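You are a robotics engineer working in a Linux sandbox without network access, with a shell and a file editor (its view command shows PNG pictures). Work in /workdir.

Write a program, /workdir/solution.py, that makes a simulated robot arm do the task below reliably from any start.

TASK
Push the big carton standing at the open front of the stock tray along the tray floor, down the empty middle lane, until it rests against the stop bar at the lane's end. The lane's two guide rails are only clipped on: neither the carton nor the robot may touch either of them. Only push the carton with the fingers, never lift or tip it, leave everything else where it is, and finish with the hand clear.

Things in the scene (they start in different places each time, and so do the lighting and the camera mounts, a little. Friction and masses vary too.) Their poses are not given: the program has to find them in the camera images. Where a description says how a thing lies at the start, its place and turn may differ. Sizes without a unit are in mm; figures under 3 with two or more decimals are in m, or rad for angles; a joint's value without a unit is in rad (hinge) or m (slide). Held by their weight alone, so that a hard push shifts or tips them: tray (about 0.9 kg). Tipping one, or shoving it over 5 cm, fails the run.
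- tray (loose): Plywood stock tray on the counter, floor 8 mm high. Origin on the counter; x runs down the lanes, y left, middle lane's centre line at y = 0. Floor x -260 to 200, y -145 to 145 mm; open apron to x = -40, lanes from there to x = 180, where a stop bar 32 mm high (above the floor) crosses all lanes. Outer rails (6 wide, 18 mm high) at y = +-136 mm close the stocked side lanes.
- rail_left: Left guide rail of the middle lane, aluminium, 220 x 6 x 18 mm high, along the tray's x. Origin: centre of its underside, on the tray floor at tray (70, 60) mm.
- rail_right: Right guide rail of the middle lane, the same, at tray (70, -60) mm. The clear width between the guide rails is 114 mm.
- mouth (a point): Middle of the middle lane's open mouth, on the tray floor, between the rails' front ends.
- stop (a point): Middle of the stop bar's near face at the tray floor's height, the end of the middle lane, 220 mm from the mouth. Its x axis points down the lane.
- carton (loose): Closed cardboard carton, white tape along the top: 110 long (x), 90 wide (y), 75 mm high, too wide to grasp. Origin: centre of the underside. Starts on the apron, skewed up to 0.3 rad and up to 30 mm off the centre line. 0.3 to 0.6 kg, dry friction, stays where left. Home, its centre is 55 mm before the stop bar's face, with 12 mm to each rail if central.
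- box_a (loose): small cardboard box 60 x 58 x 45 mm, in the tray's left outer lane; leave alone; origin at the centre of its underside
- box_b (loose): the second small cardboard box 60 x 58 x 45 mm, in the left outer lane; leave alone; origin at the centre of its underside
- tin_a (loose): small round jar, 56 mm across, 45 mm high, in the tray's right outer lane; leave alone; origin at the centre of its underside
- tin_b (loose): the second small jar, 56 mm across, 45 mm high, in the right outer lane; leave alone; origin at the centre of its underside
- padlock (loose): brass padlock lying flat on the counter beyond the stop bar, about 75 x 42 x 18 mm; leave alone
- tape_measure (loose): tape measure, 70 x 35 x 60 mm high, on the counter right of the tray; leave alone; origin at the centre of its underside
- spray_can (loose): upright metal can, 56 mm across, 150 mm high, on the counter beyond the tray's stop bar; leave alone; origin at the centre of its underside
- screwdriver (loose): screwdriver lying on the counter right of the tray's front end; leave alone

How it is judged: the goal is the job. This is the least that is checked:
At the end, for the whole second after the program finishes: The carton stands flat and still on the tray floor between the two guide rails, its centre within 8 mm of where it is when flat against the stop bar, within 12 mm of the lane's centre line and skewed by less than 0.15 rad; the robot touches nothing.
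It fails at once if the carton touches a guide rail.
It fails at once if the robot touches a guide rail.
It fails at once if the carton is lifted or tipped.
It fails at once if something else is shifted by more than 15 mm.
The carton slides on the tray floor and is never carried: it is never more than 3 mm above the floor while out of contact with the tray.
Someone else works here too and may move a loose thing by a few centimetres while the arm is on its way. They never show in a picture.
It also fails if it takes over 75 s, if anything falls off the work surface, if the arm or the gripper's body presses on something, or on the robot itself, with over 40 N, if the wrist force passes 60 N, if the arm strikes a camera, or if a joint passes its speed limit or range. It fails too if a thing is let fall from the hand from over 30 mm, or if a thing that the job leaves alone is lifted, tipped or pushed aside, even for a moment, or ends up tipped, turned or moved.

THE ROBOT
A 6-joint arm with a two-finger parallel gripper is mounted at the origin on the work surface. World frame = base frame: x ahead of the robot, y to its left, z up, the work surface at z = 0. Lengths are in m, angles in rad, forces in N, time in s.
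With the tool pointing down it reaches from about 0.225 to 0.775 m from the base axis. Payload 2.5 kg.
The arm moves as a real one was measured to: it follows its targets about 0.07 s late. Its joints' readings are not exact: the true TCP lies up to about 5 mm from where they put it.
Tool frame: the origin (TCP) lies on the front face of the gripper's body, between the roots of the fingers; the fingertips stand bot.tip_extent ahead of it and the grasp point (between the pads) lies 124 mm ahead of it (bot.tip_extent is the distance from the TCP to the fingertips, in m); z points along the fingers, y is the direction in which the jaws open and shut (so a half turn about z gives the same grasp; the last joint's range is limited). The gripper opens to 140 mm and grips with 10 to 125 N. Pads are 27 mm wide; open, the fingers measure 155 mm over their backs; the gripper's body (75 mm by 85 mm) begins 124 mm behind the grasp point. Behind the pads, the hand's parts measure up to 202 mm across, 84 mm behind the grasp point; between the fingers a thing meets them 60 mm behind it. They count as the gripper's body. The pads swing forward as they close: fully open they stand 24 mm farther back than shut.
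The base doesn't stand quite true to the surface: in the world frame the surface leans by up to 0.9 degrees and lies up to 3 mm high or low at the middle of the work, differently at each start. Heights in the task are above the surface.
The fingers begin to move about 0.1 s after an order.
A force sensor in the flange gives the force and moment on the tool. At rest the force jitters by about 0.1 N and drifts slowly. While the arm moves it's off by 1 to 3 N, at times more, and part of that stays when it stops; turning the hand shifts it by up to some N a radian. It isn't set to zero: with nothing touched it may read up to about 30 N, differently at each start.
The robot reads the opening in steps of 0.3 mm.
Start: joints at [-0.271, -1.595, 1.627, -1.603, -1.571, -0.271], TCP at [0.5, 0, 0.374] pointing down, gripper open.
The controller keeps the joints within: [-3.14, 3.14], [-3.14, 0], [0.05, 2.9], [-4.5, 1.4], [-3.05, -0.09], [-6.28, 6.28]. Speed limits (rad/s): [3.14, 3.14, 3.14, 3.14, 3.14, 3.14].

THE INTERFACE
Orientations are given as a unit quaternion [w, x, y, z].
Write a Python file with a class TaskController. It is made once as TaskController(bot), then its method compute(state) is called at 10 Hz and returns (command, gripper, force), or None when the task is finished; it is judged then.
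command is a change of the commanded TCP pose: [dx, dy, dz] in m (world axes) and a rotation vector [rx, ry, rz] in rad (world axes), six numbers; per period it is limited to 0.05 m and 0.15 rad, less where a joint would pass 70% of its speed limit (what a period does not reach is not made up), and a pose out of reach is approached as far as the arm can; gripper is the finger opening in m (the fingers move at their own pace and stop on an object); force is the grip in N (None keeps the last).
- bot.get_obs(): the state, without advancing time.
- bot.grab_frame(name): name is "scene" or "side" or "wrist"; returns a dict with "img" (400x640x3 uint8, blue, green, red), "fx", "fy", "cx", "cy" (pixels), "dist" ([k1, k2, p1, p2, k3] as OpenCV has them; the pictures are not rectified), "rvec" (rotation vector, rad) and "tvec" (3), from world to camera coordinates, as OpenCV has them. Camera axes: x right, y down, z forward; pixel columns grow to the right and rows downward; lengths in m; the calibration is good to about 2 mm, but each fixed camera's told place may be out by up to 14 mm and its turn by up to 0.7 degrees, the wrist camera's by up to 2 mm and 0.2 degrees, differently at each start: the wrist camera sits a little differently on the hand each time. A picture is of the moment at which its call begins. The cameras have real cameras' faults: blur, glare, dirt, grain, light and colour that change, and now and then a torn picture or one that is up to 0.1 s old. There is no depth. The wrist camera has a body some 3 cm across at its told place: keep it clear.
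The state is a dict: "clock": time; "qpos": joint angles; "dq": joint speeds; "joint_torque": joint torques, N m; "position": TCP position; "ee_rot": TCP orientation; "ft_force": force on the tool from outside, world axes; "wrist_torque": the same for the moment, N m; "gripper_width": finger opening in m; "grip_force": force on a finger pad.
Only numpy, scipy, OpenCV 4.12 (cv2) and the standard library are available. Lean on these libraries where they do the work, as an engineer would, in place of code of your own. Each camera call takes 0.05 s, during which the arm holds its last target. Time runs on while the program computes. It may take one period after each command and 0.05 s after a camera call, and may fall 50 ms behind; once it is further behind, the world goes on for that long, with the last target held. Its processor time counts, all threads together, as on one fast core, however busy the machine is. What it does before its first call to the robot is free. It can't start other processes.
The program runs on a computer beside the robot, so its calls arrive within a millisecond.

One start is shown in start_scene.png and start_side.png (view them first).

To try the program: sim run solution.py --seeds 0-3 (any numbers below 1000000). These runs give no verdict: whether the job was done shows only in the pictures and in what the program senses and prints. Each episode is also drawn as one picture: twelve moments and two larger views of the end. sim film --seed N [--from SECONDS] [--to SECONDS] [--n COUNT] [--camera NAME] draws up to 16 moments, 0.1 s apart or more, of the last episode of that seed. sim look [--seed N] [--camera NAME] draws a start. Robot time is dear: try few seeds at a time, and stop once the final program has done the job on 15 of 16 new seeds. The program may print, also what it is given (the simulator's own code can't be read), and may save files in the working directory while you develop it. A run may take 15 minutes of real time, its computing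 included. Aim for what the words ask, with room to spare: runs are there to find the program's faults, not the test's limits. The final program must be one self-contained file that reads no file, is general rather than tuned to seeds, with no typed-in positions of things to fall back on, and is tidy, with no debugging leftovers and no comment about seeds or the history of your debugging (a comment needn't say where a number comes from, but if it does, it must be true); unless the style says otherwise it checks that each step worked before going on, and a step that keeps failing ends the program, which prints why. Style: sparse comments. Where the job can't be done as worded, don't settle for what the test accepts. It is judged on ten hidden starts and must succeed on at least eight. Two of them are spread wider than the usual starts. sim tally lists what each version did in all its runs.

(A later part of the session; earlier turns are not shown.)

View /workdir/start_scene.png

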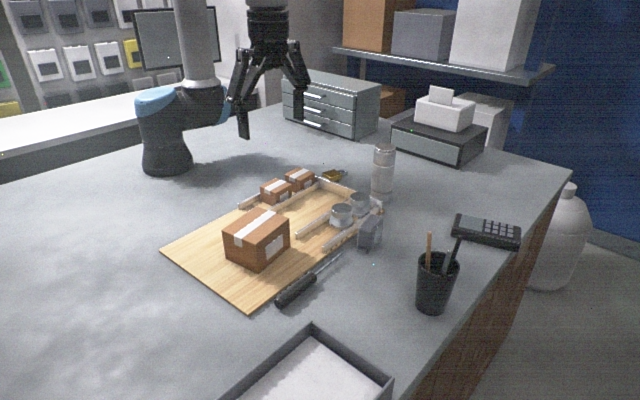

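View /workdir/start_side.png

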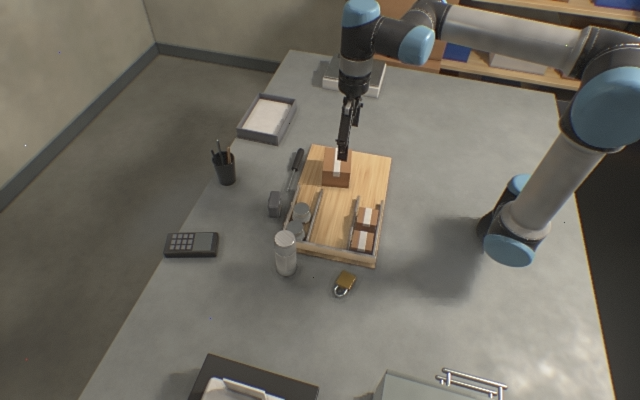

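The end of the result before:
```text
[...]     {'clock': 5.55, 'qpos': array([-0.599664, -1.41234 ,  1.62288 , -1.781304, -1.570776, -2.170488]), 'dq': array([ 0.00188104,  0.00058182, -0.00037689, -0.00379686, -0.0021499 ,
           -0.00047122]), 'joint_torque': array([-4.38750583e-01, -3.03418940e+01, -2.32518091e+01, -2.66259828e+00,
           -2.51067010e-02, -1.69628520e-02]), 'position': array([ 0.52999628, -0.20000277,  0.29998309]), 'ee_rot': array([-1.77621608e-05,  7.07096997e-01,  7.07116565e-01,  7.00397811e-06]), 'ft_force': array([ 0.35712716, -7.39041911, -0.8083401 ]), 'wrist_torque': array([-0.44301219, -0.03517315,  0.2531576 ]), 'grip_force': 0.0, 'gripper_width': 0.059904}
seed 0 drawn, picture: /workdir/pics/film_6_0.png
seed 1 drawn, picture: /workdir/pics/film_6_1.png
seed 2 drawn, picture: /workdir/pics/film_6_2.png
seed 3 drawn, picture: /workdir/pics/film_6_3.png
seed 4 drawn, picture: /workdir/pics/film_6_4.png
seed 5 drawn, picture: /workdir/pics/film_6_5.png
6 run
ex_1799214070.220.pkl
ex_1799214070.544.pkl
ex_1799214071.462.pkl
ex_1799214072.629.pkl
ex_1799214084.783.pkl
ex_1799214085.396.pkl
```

```bash
cd /workdir; python3 -c "
import cv2,numpy as np,pickle,glob
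L=[pickle.load(open(f,'rb')) for f in sorted(glob.glob('data/ex*'))]
for k in range(2):
  cv2.imwrite(f'm{k}.png',np.vstack([np.hstack([l[i][2]['img'] for i in (3,4,5)]) for l in L[3*k:3*k+3]]))
"
```

View /workdir/m0.png

View /workdir/m1.png

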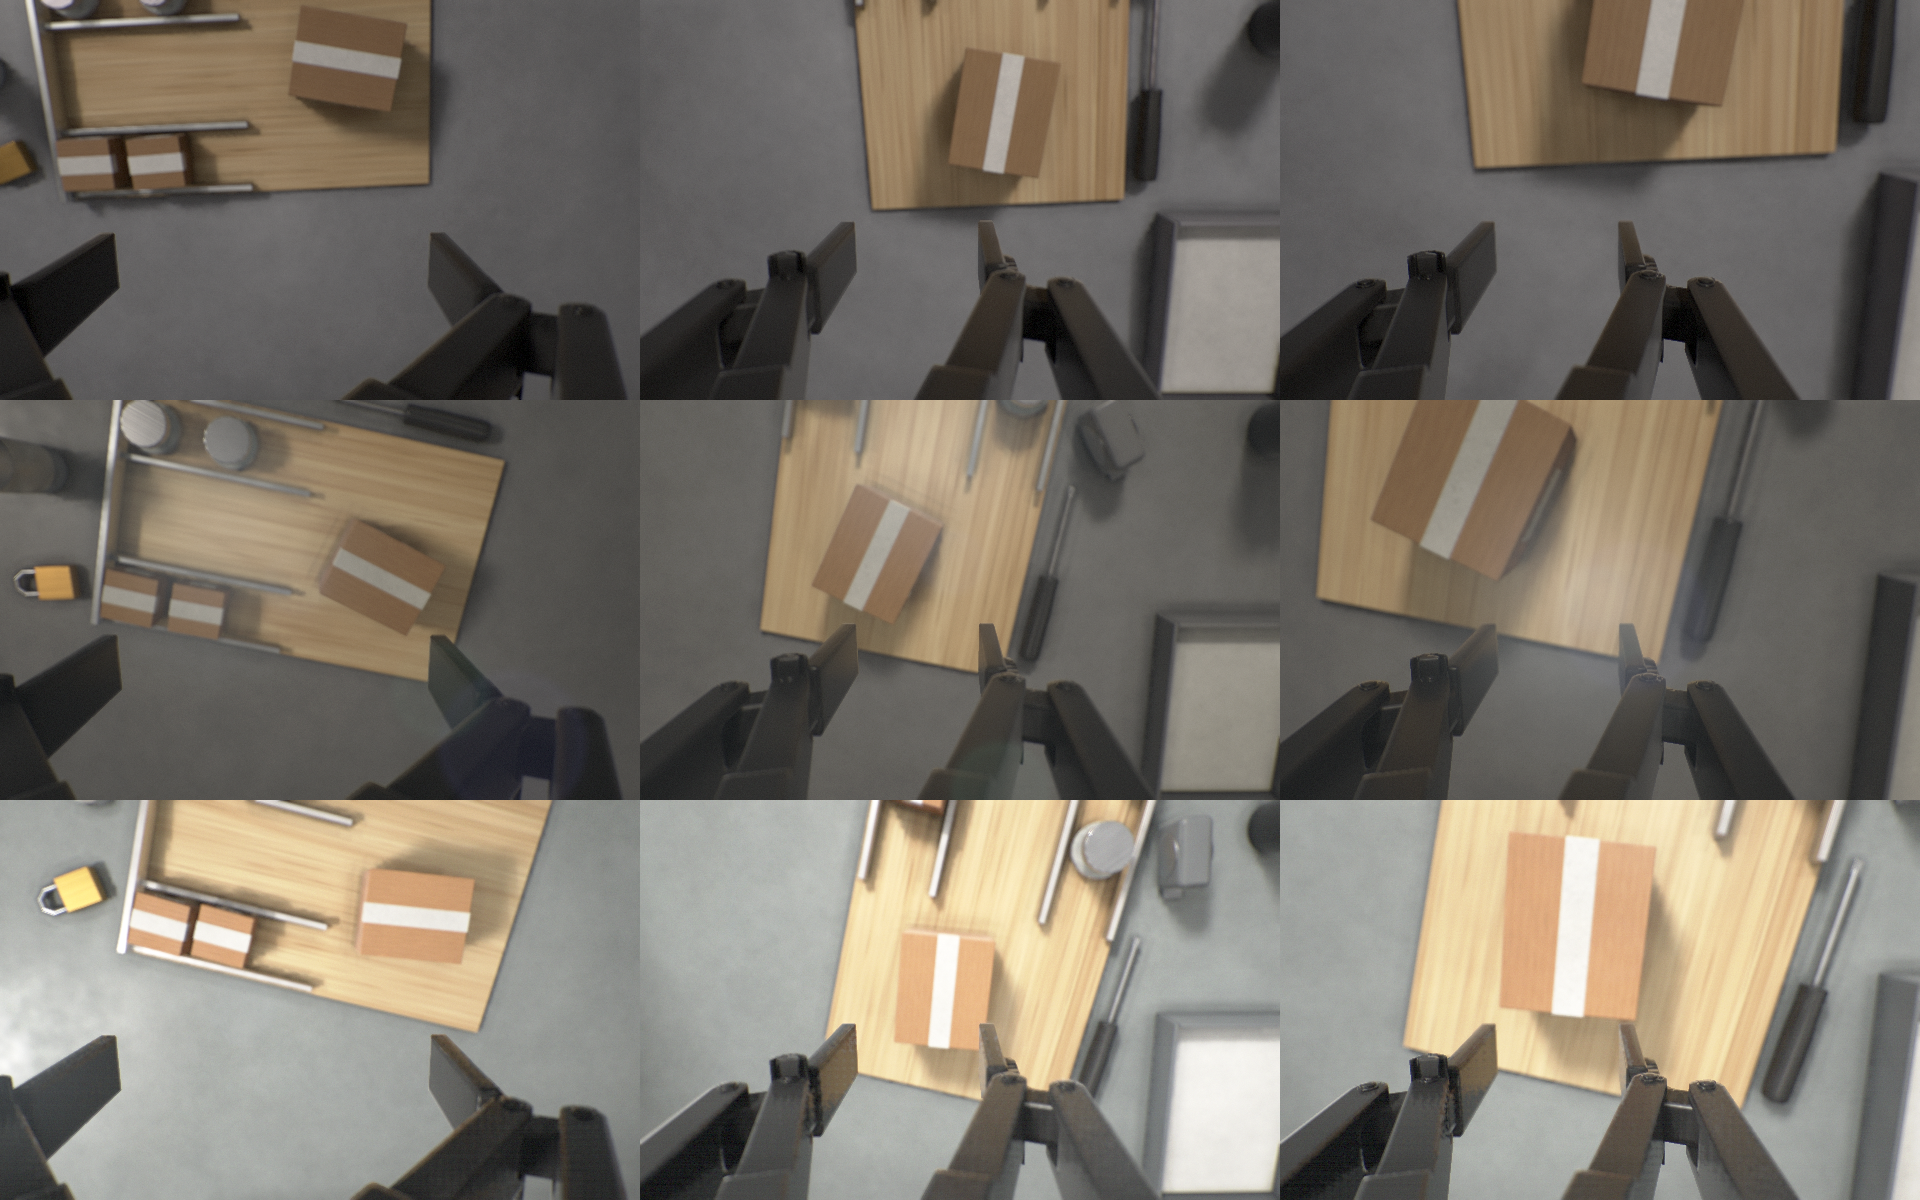

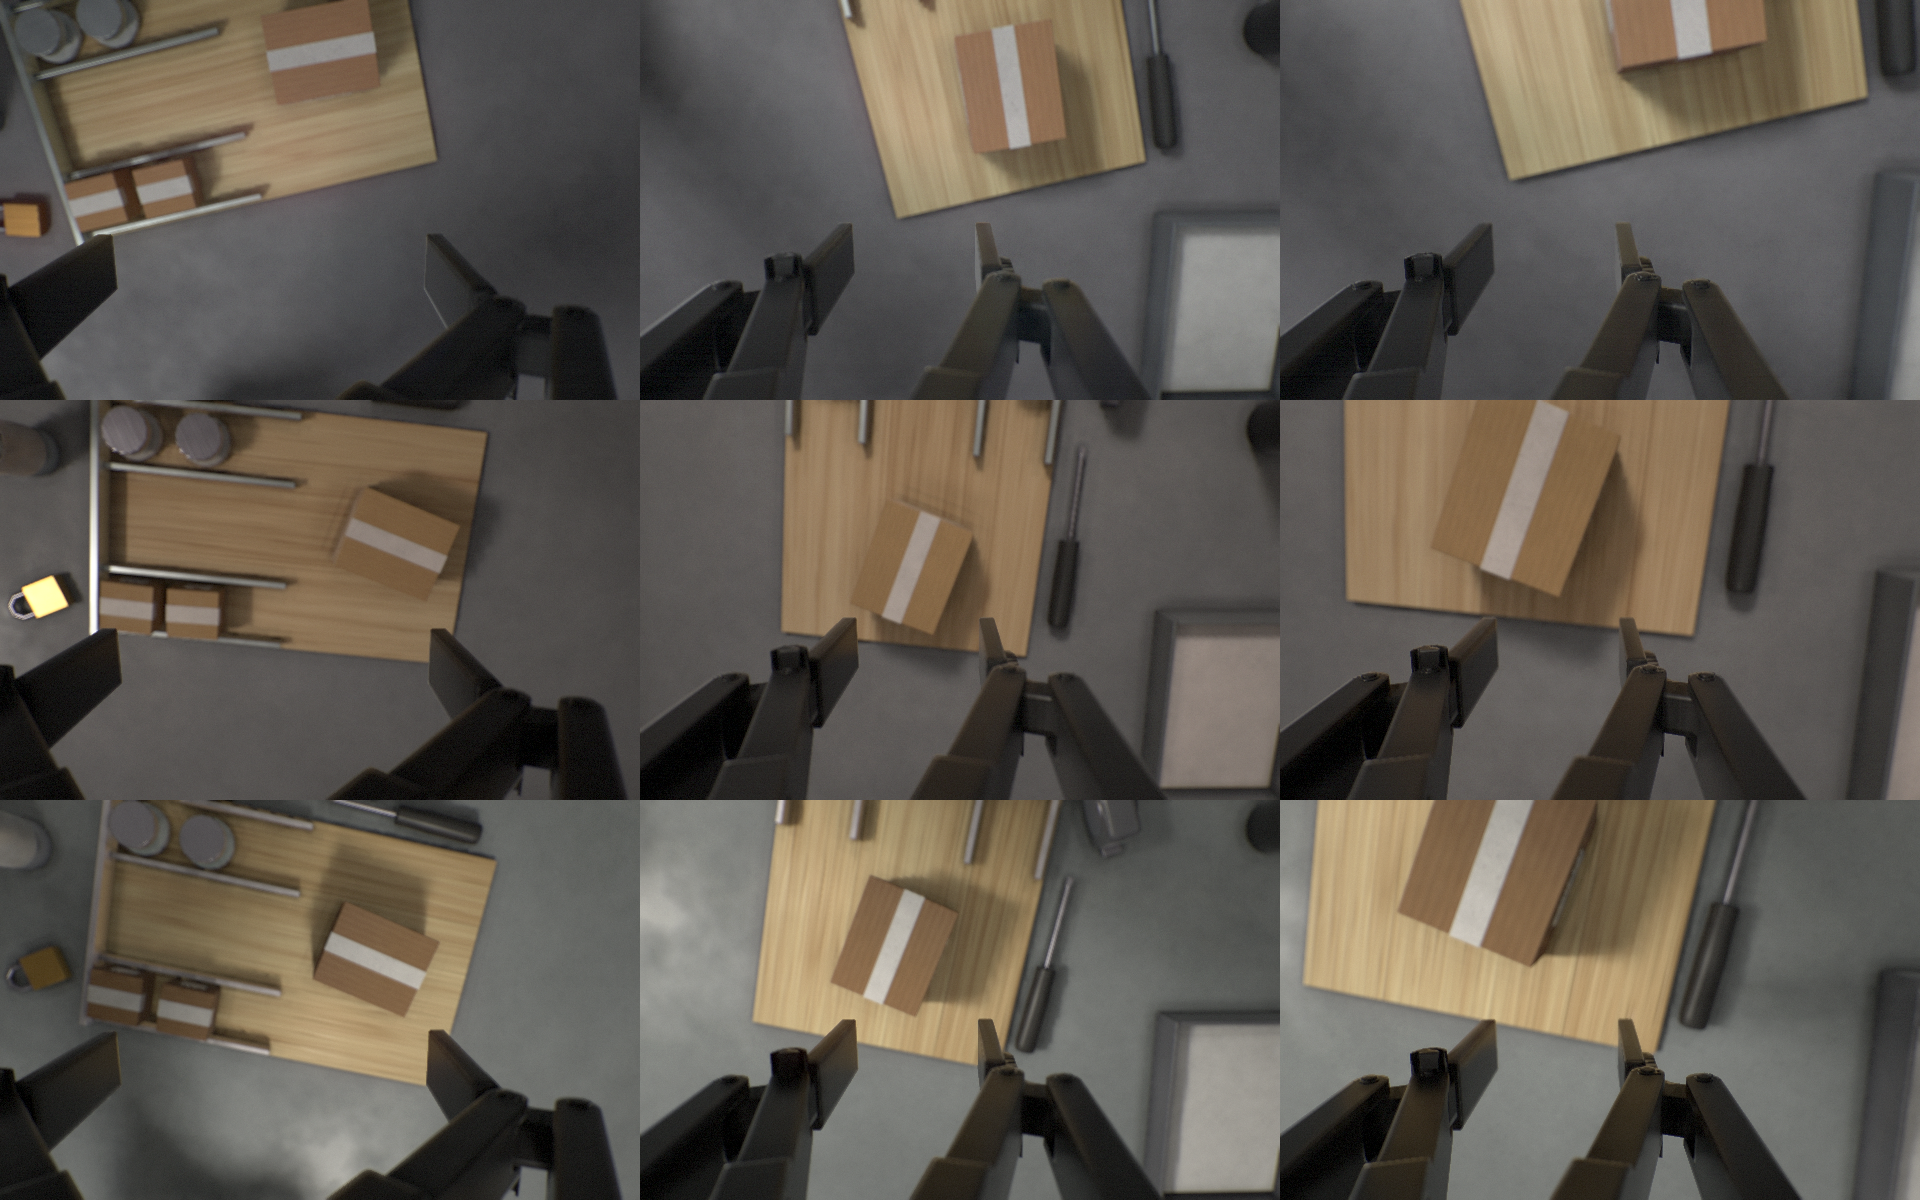

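```bash
cd /workdir; cat > v1.py <<'E'
import cv2,numpy as np,pickle,glob
L=[pickle.load(open(f,'rb')) for f in sorted(glob.glob('data/ex*'))]
def warm(im):
    f=cv2.GaussianBlur(im.astype(np.float32),(0,0),1.0)+10
    return np.log(f[...,2]/f[...,0])
rows=[]
for l in L:
    rows.append([np.clip(warm(l[i][2]['img'])*250+40,0,255).astype(np.uint8) for i in (0,3,5)])
cv2.imwrite('m0.png',np.vstack([np.hstack(r) for r in rows[:3]]))
cv2.imwrite('m1.png',np.vstack([np.hstack(r) for r in rows[3:]]))
z=[cv2.resize(l[1][2]['img'][140:320,140:440],None,fx=2.2,fy=2.2,interpolation=cv2.INTER_CUBIC) for l in L]
cv2.imwrite('m2.png',np.vstack([np.hstack(z[:3]),np.hstack(z[3:])]))
# pen cup
f=L[2][1][2];g=L[2][2][2]
def back(f,u,v,z):
    K=np.array([[f['fx'],0,f['cx']],[0,f['fy'],f['cy']],[0,0,1]]);R=cv2.Rodrigues(f['rvec'])[0];C=-R.T@f['tvec']
    d=R.T@np.r_[cv2.undistortPoints(np.array([[[u,v]]],float),K,f['dist']).ravel(),1];return C+d*(z-C[2])/d[2]
print(back(f,431,295,0),back(f,300,380,.03))
E
python3 v1.py
```

View /workdir/m0.png

View /workdir/m2.png

```text
[0.88380272 0.03595927 0.        ] [ 0.83953498 -0.27128389  0.03      ]
```

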